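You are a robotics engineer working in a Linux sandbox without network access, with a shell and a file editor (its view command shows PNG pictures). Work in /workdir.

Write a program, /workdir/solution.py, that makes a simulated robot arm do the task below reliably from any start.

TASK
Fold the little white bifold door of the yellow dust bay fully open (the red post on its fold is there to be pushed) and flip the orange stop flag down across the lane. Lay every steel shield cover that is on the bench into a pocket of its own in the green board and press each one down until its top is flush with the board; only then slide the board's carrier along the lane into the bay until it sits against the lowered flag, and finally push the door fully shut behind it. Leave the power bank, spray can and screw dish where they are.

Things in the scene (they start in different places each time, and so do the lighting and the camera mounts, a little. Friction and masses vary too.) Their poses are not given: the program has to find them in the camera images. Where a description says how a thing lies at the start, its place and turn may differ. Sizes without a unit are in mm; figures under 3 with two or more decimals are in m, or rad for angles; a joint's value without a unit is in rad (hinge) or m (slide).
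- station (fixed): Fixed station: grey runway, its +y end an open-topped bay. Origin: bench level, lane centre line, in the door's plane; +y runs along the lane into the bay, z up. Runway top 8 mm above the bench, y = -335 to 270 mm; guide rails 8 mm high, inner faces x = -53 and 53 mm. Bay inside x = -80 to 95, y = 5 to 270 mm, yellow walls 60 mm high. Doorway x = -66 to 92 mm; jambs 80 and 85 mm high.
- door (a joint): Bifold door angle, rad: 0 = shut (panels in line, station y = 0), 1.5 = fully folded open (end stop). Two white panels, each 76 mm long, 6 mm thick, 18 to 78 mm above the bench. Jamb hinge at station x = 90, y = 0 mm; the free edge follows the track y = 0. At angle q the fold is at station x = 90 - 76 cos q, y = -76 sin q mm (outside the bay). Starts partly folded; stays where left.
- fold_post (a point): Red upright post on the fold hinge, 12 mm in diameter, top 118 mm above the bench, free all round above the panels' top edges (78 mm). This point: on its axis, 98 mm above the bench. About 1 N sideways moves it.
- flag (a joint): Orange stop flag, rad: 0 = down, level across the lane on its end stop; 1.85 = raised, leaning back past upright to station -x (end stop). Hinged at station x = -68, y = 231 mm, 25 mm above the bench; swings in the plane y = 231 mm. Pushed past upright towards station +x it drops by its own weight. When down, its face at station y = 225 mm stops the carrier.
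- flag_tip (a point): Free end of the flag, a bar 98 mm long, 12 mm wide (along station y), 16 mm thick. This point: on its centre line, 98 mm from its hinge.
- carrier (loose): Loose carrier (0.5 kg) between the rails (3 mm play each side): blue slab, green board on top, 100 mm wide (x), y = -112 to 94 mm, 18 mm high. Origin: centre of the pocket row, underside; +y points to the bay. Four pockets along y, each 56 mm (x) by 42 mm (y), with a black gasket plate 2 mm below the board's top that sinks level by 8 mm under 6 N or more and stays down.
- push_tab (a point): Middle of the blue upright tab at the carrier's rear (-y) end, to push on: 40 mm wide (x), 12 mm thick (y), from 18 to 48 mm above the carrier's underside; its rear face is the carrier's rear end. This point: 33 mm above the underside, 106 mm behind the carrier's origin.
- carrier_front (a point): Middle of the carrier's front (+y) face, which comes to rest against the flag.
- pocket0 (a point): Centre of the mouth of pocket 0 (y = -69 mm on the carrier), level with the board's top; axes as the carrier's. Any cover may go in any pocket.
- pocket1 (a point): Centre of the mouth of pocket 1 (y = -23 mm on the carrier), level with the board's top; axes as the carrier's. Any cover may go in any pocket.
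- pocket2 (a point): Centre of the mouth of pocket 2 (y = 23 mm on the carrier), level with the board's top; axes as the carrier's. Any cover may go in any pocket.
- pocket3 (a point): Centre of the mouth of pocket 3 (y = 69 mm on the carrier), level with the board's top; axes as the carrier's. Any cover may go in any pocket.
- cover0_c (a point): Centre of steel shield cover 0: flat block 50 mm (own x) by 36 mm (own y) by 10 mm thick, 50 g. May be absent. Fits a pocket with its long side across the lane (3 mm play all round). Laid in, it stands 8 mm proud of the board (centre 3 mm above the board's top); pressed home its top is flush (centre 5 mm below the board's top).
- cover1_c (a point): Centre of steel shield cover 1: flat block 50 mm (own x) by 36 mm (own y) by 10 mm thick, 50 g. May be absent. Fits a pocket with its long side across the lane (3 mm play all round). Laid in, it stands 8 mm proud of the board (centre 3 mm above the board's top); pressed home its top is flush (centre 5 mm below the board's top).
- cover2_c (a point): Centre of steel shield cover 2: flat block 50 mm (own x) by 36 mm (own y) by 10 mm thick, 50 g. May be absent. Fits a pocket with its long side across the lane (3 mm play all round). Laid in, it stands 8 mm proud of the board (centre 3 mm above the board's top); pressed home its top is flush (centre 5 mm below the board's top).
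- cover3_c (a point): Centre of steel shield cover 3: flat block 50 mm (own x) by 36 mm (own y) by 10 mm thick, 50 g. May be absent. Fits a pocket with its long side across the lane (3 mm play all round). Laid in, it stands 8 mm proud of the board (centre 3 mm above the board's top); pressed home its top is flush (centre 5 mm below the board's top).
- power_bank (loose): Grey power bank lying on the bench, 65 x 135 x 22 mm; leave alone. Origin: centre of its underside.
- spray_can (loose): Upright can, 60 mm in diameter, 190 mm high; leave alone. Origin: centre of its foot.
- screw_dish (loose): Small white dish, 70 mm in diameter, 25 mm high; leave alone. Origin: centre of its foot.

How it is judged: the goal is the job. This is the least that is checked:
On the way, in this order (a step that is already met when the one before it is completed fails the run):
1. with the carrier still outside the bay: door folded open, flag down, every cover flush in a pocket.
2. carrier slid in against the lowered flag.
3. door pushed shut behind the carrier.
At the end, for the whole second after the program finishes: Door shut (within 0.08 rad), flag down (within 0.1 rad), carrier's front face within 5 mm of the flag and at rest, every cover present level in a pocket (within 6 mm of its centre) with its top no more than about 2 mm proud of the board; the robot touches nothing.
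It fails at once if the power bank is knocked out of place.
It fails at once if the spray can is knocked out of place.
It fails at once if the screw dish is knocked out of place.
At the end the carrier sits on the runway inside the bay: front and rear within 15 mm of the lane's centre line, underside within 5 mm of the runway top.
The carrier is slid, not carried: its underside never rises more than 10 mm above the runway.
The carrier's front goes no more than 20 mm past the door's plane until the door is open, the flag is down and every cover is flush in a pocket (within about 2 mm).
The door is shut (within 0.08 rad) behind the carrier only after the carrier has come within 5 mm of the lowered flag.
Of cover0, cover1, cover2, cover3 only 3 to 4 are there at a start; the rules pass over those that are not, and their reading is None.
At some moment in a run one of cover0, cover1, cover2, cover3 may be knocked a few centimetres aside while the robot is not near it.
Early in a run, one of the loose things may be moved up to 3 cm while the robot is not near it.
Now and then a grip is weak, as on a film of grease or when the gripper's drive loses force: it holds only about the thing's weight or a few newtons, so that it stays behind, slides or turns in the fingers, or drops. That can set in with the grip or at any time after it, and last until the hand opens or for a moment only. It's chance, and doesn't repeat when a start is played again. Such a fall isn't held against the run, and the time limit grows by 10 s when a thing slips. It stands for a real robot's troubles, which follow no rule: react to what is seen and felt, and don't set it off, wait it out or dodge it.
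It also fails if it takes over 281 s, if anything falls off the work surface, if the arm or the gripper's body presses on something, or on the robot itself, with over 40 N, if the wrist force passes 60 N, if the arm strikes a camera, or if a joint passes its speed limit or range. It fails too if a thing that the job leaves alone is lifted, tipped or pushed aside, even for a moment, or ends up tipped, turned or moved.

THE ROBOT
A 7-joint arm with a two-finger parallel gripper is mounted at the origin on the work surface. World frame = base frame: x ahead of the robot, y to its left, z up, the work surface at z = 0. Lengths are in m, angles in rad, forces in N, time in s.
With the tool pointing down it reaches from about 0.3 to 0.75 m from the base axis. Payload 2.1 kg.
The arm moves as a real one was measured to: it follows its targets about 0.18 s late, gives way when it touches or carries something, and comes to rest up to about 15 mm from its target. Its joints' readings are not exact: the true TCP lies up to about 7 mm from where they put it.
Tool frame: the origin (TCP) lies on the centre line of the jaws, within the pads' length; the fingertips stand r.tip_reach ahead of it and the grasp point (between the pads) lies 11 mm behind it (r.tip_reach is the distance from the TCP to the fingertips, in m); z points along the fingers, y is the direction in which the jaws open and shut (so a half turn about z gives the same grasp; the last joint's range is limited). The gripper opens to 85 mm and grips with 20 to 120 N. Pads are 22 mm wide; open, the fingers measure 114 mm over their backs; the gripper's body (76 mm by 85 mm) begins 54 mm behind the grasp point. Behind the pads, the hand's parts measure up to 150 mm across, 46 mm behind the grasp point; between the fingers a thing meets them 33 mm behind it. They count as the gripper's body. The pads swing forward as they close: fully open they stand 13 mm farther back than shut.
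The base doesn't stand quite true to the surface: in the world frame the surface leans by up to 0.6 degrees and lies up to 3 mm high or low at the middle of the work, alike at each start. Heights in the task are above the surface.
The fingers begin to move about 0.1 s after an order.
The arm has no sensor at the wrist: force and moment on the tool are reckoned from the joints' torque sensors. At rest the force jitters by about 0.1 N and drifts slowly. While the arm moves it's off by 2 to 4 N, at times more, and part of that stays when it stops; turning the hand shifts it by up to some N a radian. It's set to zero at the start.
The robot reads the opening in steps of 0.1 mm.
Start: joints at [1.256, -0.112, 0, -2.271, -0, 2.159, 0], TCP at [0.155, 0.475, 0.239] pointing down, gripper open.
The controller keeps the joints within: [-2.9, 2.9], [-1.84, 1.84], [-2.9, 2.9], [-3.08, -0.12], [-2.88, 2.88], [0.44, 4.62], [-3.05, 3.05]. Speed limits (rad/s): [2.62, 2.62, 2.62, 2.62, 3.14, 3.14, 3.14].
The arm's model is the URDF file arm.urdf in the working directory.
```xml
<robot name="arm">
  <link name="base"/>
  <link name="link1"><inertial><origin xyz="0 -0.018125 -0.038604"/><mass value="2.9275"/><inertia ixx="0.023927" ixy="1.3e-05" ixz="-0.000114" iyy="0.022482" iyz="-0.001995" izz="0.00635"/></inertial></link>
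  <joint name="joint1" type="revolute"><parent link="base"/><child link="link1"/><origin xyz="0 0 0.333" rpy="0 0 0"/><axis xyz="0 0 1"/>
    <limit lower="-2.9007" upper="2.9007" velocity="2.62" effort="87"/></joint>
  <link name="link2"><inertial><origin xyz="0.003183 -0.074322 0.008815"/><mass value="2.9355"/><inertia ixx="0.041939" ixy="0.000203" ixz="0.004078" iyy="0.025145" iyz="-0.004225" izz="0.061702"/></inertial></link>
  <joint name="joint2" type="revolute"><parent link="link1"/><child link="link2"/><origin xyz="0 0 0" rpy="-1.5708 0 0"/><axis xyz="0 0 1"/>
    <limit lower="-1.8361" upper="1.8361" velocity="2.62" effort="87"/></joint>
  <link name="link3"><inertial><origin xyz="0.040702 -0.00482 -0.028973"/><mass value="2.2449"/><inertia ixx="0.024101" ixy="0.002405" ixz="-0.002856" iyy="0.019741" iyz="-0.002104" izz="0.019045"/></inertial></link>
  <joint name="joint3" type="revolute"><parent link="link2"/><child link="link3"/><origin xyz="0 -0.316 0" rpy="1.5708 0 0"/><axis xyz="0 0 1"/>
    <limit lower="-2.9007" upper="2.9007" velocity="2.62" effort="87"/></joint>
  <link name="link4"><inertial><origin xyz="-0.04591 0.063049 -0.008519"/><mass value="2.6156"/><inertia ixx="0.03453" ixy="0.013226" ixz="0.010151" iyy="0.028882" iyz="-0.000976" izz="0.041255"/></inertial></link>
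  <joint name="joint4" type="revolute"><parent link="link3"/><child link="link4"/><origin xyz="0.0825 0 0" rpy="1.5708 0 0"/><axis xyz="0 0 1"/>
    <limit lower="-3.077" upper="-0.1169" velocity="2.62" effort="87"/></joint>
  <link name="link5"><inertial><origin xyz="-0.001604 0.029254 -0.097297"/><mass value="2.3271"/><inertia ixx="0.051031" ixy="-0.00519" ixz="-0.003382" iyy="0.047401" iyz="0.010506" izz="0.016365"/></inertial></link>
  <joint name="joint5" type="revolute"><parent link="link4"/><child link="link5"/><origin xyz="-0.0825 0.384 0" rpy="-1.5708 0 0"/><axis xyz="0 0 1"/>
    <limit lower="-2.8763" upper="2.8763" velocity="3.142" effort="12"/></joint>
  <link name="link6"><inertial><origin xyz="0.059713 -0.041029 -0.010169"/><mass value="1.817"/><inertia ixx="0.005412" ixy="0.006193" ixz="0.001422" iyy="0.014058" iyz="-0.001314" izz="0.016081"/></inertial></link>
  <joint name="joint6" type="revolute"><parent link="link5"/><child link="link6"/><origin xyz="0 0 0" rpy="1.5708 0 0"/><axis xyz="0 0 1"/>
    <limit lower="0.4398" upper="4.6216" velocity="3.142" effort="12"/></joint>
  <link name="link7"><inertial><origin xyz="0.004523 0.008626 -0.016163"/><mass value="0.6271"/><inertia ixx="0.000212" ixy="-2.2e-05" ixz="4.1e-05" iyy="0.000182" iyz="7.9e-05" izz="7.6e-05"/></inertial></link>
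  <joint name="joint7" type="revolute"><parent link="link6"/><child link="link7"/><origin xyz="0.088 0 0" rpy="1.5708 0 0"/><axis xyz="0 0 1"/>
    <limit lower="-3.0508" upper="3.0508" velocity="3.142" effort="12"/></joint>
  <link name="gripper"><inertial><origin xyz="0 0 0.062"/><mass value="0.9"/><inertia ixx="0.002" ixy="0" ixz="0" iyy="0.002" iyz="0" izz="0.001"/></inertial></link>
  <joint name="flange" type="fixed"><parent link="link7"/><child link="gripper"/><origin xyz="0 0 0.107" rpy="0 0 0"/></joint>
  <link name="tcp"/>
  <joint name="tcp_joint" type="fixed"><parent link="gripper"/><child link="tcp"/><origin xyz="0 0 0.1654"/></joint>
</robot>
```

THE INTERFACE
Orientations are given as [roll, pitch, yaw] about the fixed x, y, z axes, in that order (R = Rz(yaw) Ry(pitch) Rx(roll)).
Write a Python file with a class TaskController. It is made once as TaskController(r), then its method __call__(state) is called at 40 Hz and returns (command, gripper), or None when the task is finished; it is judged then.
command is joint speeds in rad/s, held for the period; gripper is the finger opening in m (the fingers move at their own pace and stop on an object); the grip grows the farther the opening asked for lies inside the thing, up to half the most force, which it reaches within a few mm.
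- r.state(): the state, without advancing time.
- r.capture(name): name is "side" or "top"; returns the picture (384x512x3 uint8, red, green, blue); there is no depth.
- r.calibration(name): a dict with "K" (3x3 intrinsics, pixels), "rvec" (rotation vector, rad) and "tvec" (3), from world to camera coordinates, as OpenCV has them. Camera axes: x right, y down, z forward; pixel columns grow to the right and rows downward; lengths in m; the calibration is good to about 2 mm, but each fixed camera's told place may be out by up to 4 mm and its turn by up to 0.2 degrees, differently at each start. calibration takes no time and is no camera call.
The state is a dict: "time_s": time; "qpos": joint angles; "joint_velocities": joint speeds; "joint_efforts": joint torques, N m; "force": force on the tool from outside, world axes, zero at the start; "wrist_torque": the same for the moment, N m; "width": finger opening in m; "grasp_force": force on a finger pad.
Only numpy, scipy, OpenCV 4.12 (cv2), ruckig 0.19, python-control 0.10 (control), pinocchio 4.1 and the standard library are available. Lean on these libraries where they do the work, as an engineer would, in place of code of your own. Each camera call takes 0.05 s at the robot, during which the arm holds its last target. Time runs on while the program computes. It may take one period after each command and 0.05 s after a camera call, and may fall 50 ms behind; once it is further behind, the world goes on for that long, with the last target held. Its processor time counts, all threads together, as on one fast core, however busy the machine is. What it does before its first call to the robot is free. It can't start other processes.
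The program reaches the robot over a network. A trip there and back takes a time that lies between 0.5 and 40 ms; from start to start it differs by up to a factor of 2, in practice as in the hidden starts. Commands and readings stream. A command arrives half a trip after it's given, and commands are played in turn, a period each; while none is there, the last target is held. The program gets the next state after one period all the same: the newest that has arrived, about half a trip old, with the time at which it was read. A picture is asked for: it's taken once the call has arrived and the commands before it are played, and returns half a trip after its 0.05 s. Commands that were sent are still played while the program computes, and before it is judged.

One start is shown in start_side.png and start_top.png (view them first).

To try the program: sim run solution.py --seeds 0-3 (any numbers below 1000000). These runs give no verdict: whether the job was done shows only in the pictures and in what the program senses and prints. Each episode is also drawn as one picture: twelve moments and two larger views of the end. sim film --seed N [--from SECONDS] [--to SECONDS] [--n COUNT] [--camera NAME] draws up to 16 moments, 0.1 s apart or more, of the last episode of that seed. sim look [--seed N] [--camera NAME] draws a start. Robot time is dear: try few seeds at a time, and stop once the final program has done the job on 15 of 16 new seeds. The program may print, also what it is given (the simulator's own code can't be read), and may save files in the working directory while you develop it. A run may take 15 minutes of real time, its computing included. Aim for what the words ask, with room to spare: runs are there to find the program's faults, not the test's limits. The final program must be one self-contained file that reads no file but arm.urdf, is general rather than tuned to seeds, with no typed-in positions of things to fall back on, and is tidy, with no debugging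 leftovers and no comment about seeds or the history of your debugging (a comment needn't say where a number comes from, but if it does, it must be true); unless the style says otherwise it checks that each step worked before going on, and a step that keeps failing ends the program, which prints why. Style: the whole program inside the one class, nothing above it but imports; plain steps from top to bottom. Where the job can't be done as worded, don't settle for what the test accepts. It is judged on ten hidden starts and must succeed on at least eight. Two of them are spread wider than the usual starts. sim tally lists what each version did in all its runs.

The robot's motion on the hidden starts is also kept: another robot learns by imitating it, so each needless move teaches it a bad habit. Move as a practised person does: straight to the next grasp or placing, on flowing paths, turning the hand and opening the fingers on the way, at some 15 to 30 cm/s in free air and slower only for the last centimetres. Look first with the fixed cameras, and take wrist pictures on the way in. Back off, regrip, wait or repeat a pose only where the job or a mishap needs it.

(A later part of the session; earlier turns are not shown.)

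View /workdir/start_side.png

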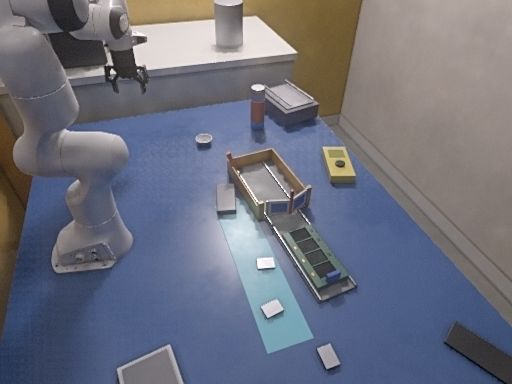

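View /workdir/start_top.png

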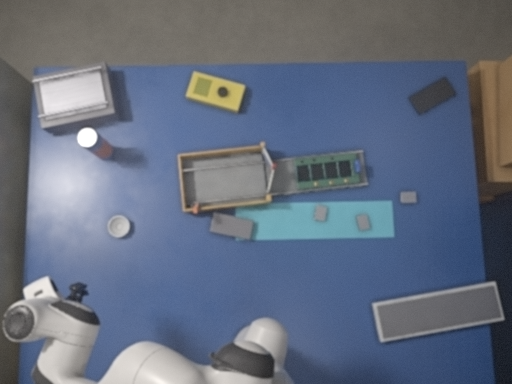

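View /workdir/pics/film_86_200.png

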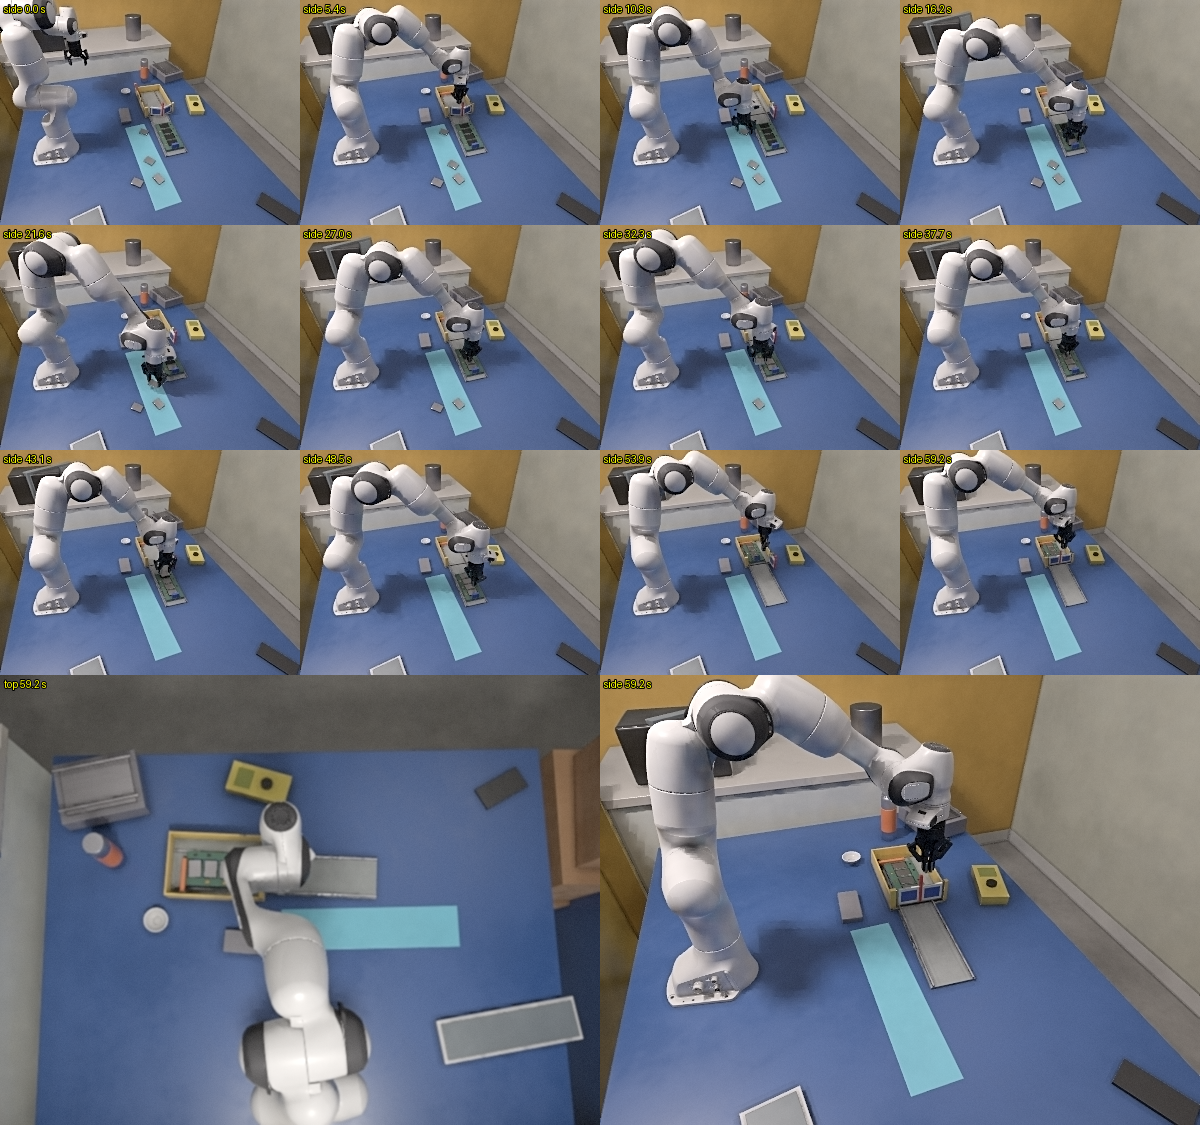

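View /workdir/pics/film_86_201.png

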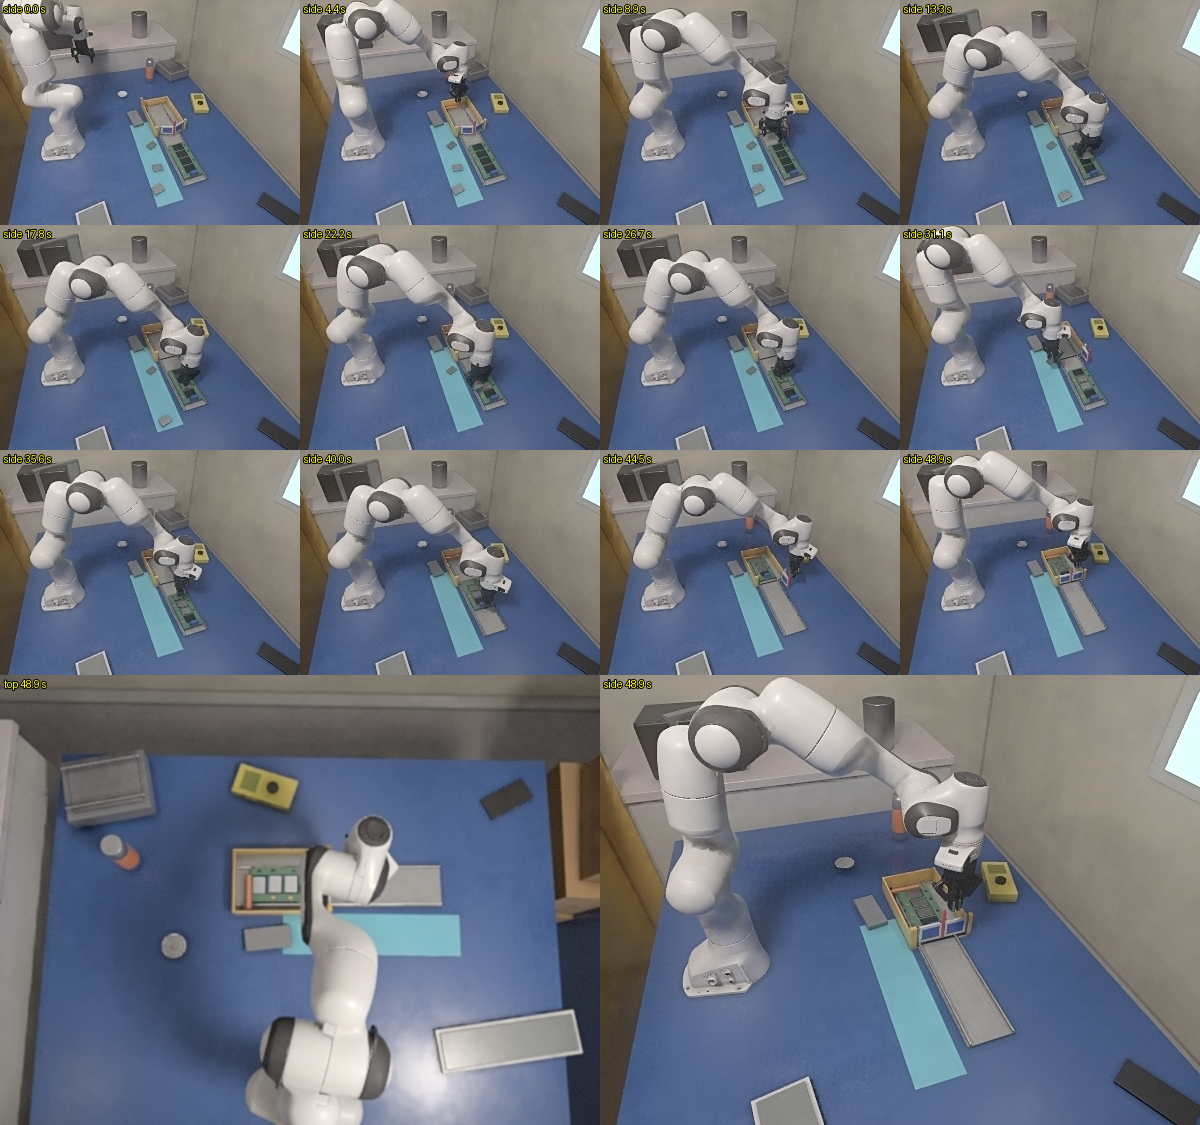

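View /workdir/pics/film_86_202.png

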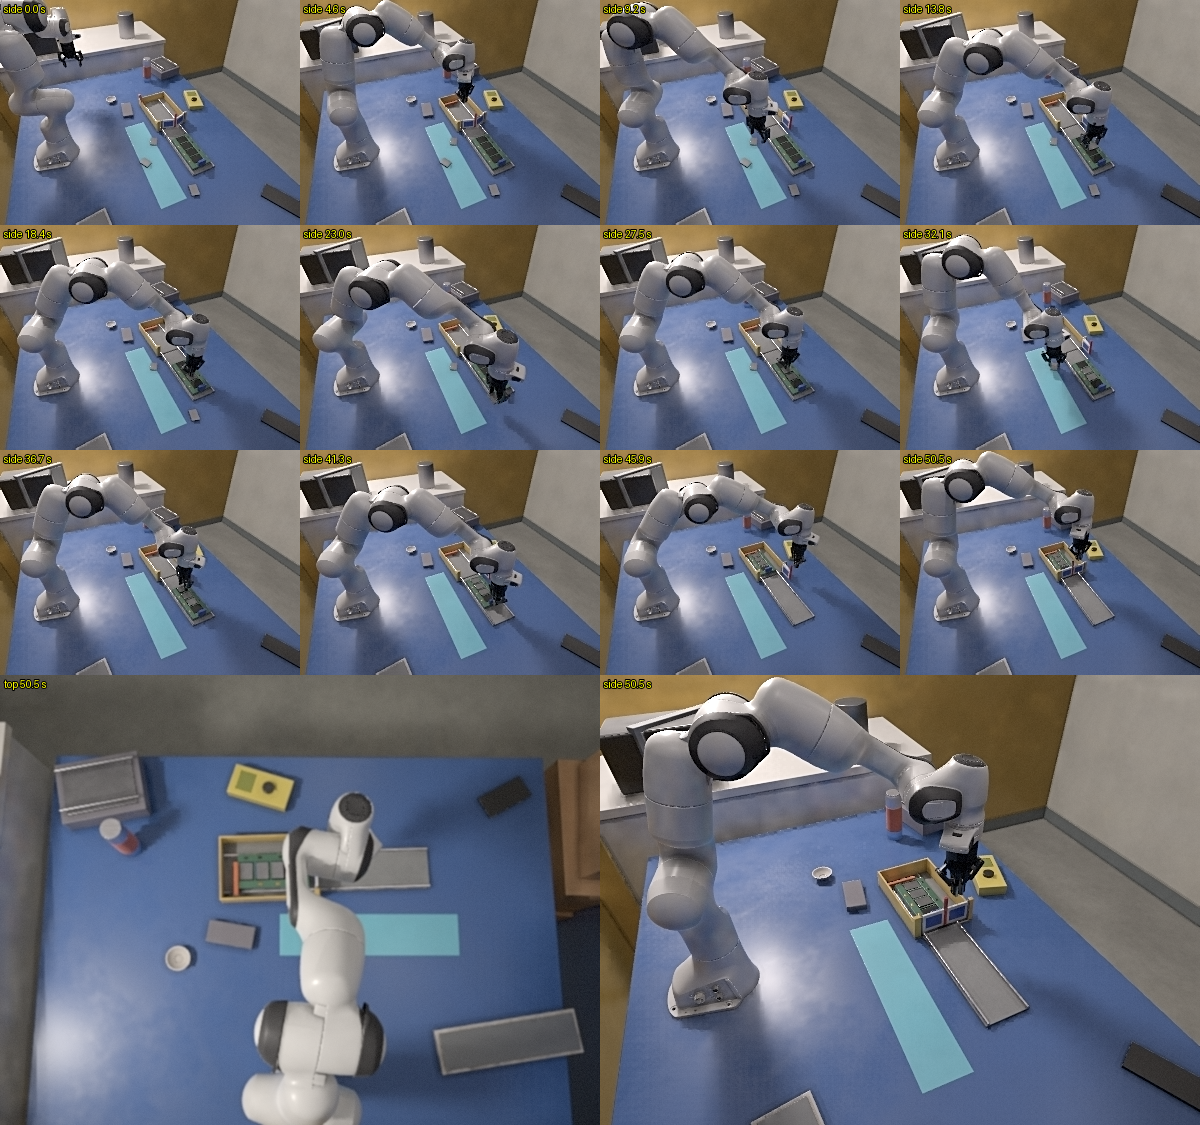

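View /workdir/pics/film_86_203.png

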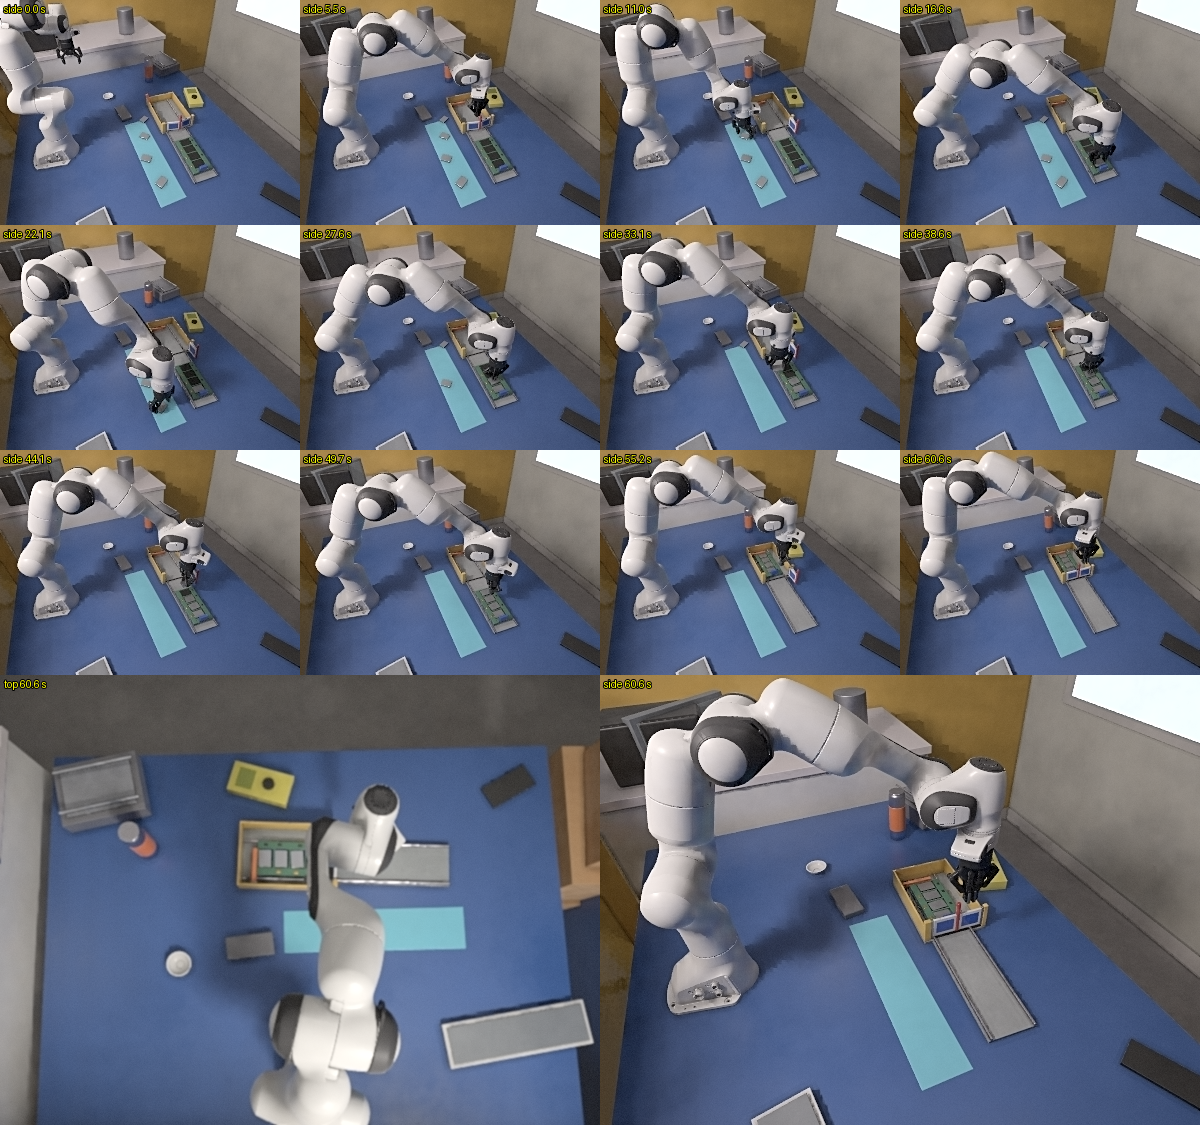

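```bash
cd /workdir && sim run solution.py --seeds 204-207
```

```text
seed 204: ran (58.6 s, 1.21 s of it while the program computed)
  peaks (forces smoothed over 0.04 s; joint_speed as a share of its limit): {'wrist_N': 18.26, 'joint_speed': 0.56}
  printed:
    Done.
seed 205: ran (59.46 s, 0.79 s of it while the program computed)
  peaks (forces smoothed over 0.04 s; joint_speed as a share of its limit): {'wrist_N': 18.07, 'joint_speed': 0.55}
  printed:
    Done.
seed 206: ran (71.43 s, 1.41 s of it while the program computed)
  peaks (forces smoothed over 0.04 s; joint_speed as a share of its limit): {'wrist_N': 17.35, 'joint_speed': 0.51}
  printed:
    The cover slipped out of the fingers.
    The fingers did not get down beside the cover.
    Done.
seed 207: ran (50.6 s, 1.16 s of it while the program computed)
  peaks (forces smoothed over 0.04 s; joint_speed as a share of its limit): {'wrist_N': 17.54, 'joint_speed': 0.49}
  printed:
    Done.
seed 204 drawn, picture: /workdir/pics/film_90_204.png
seed 205 drawn, picture: /workdir/pics/film_90_205.png
seed 206 drawn, picture: /workdir/pics/film_90_206.png
seed 207 drawn, picture: /workdir/pics/film_90_207.png
4 run
```

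View /workdir/pics/film_90_204.png

View /workdir/pics/film_90_205.png

View /workdir/pics/film_90_206.png

View /workdir/pics/film_90_207.png

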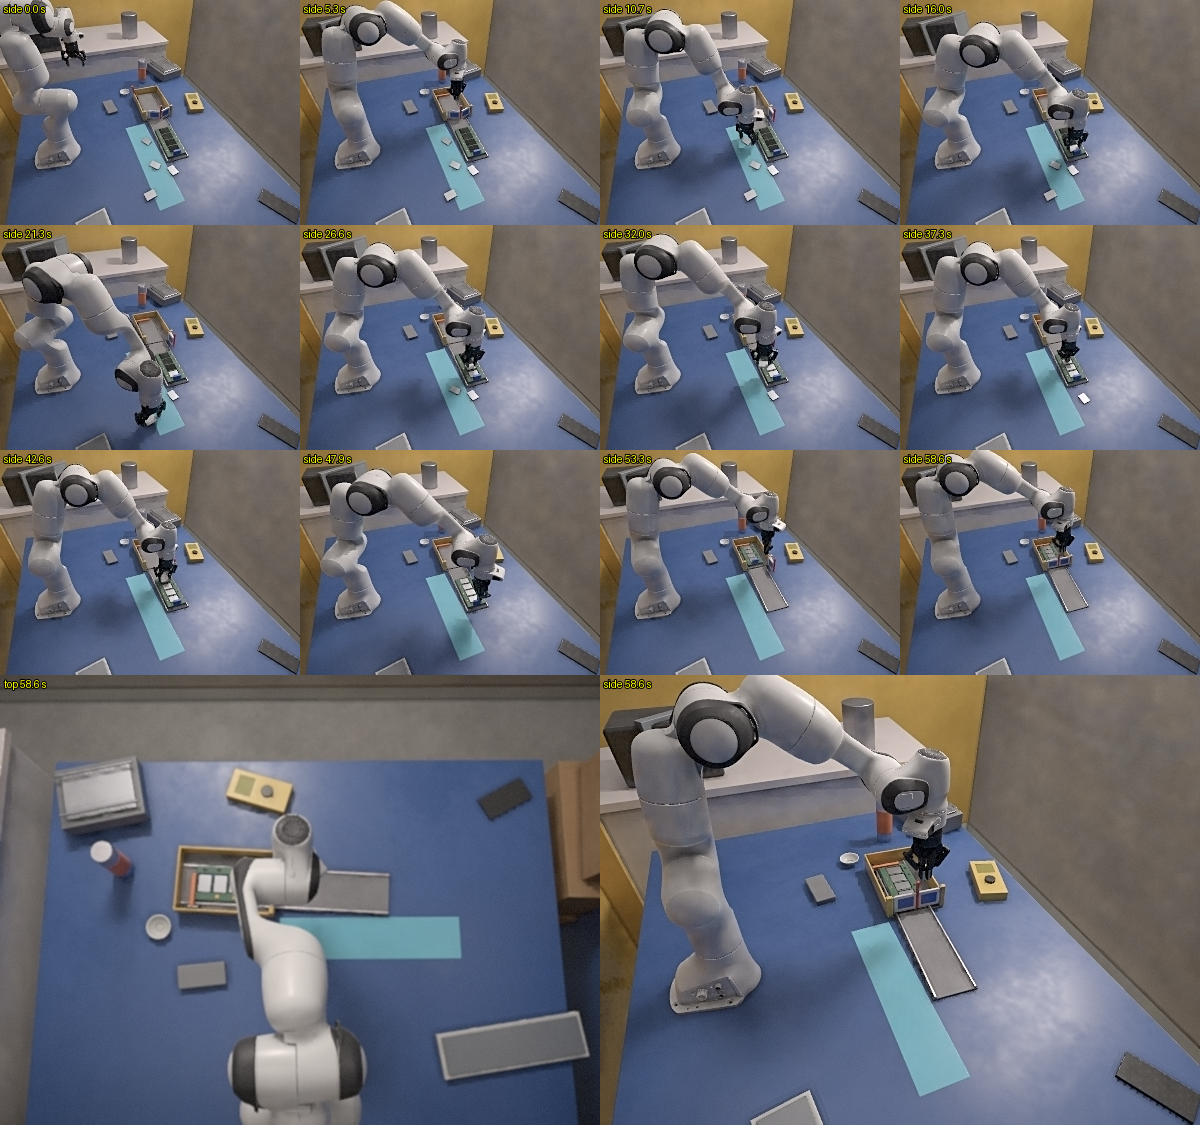

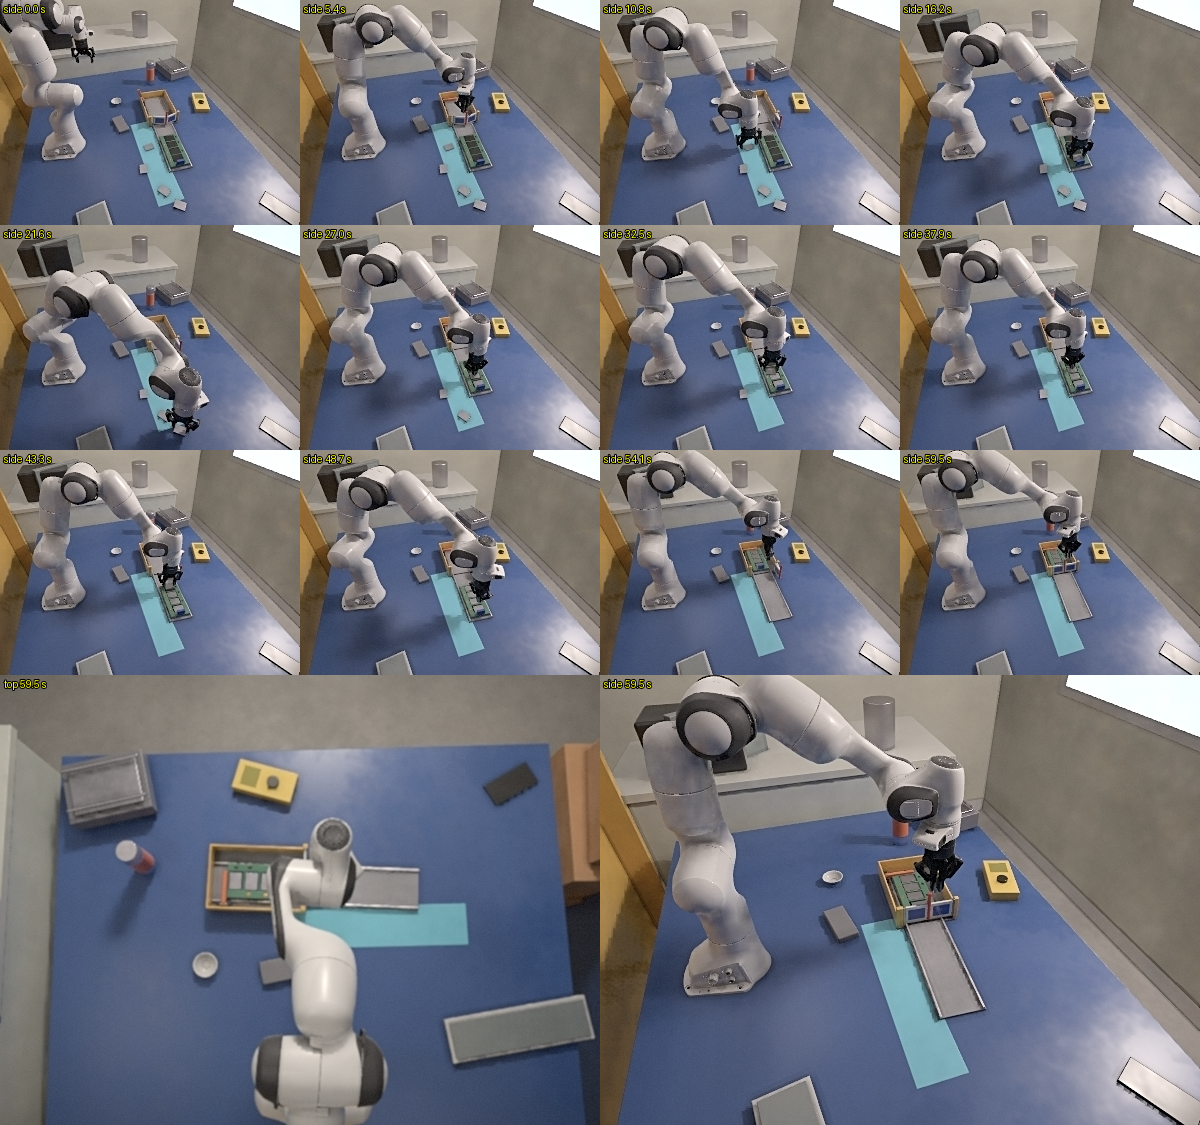

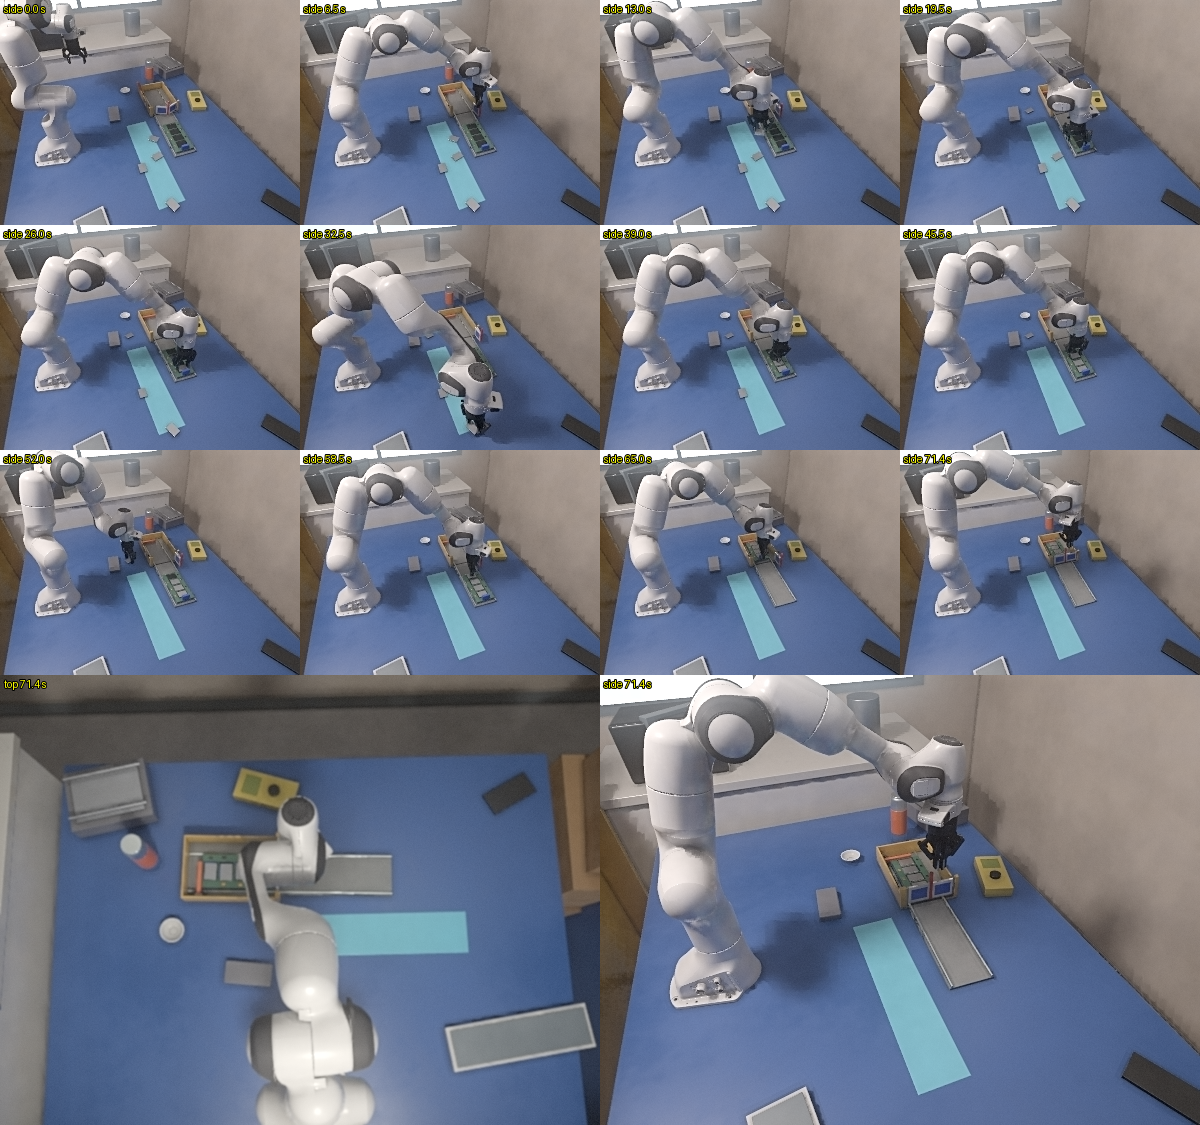

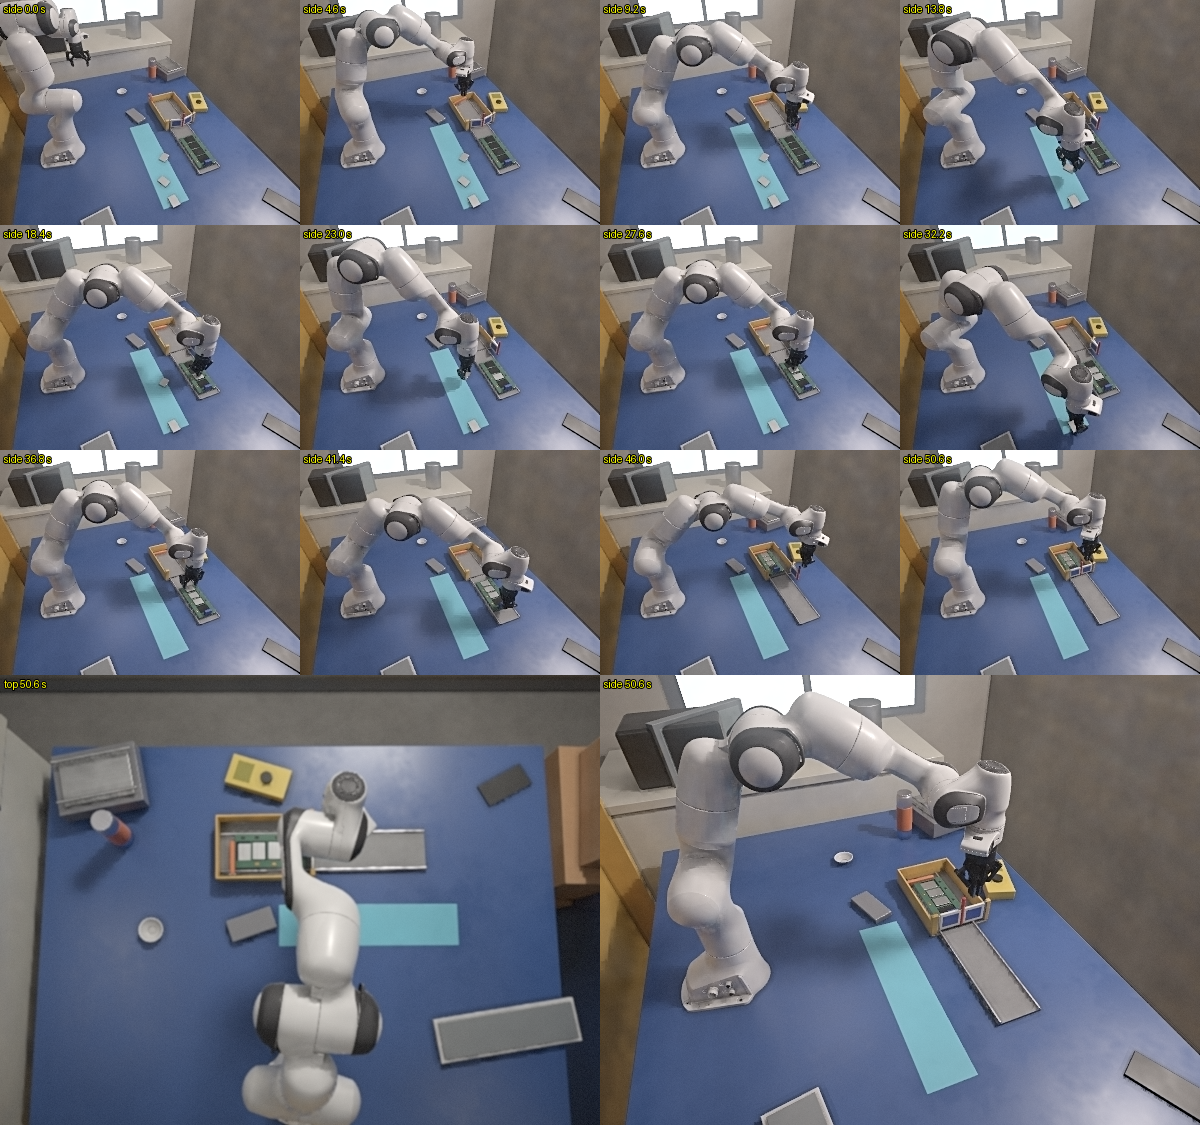

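```bash
cd /workdir && sim film --seed 206 --from 10.5 --to 18 --n 16 --camera side
```

```text
picture: /workdir/pics/part_3_206.png
```

View /workdir/pics/part_3_206.png

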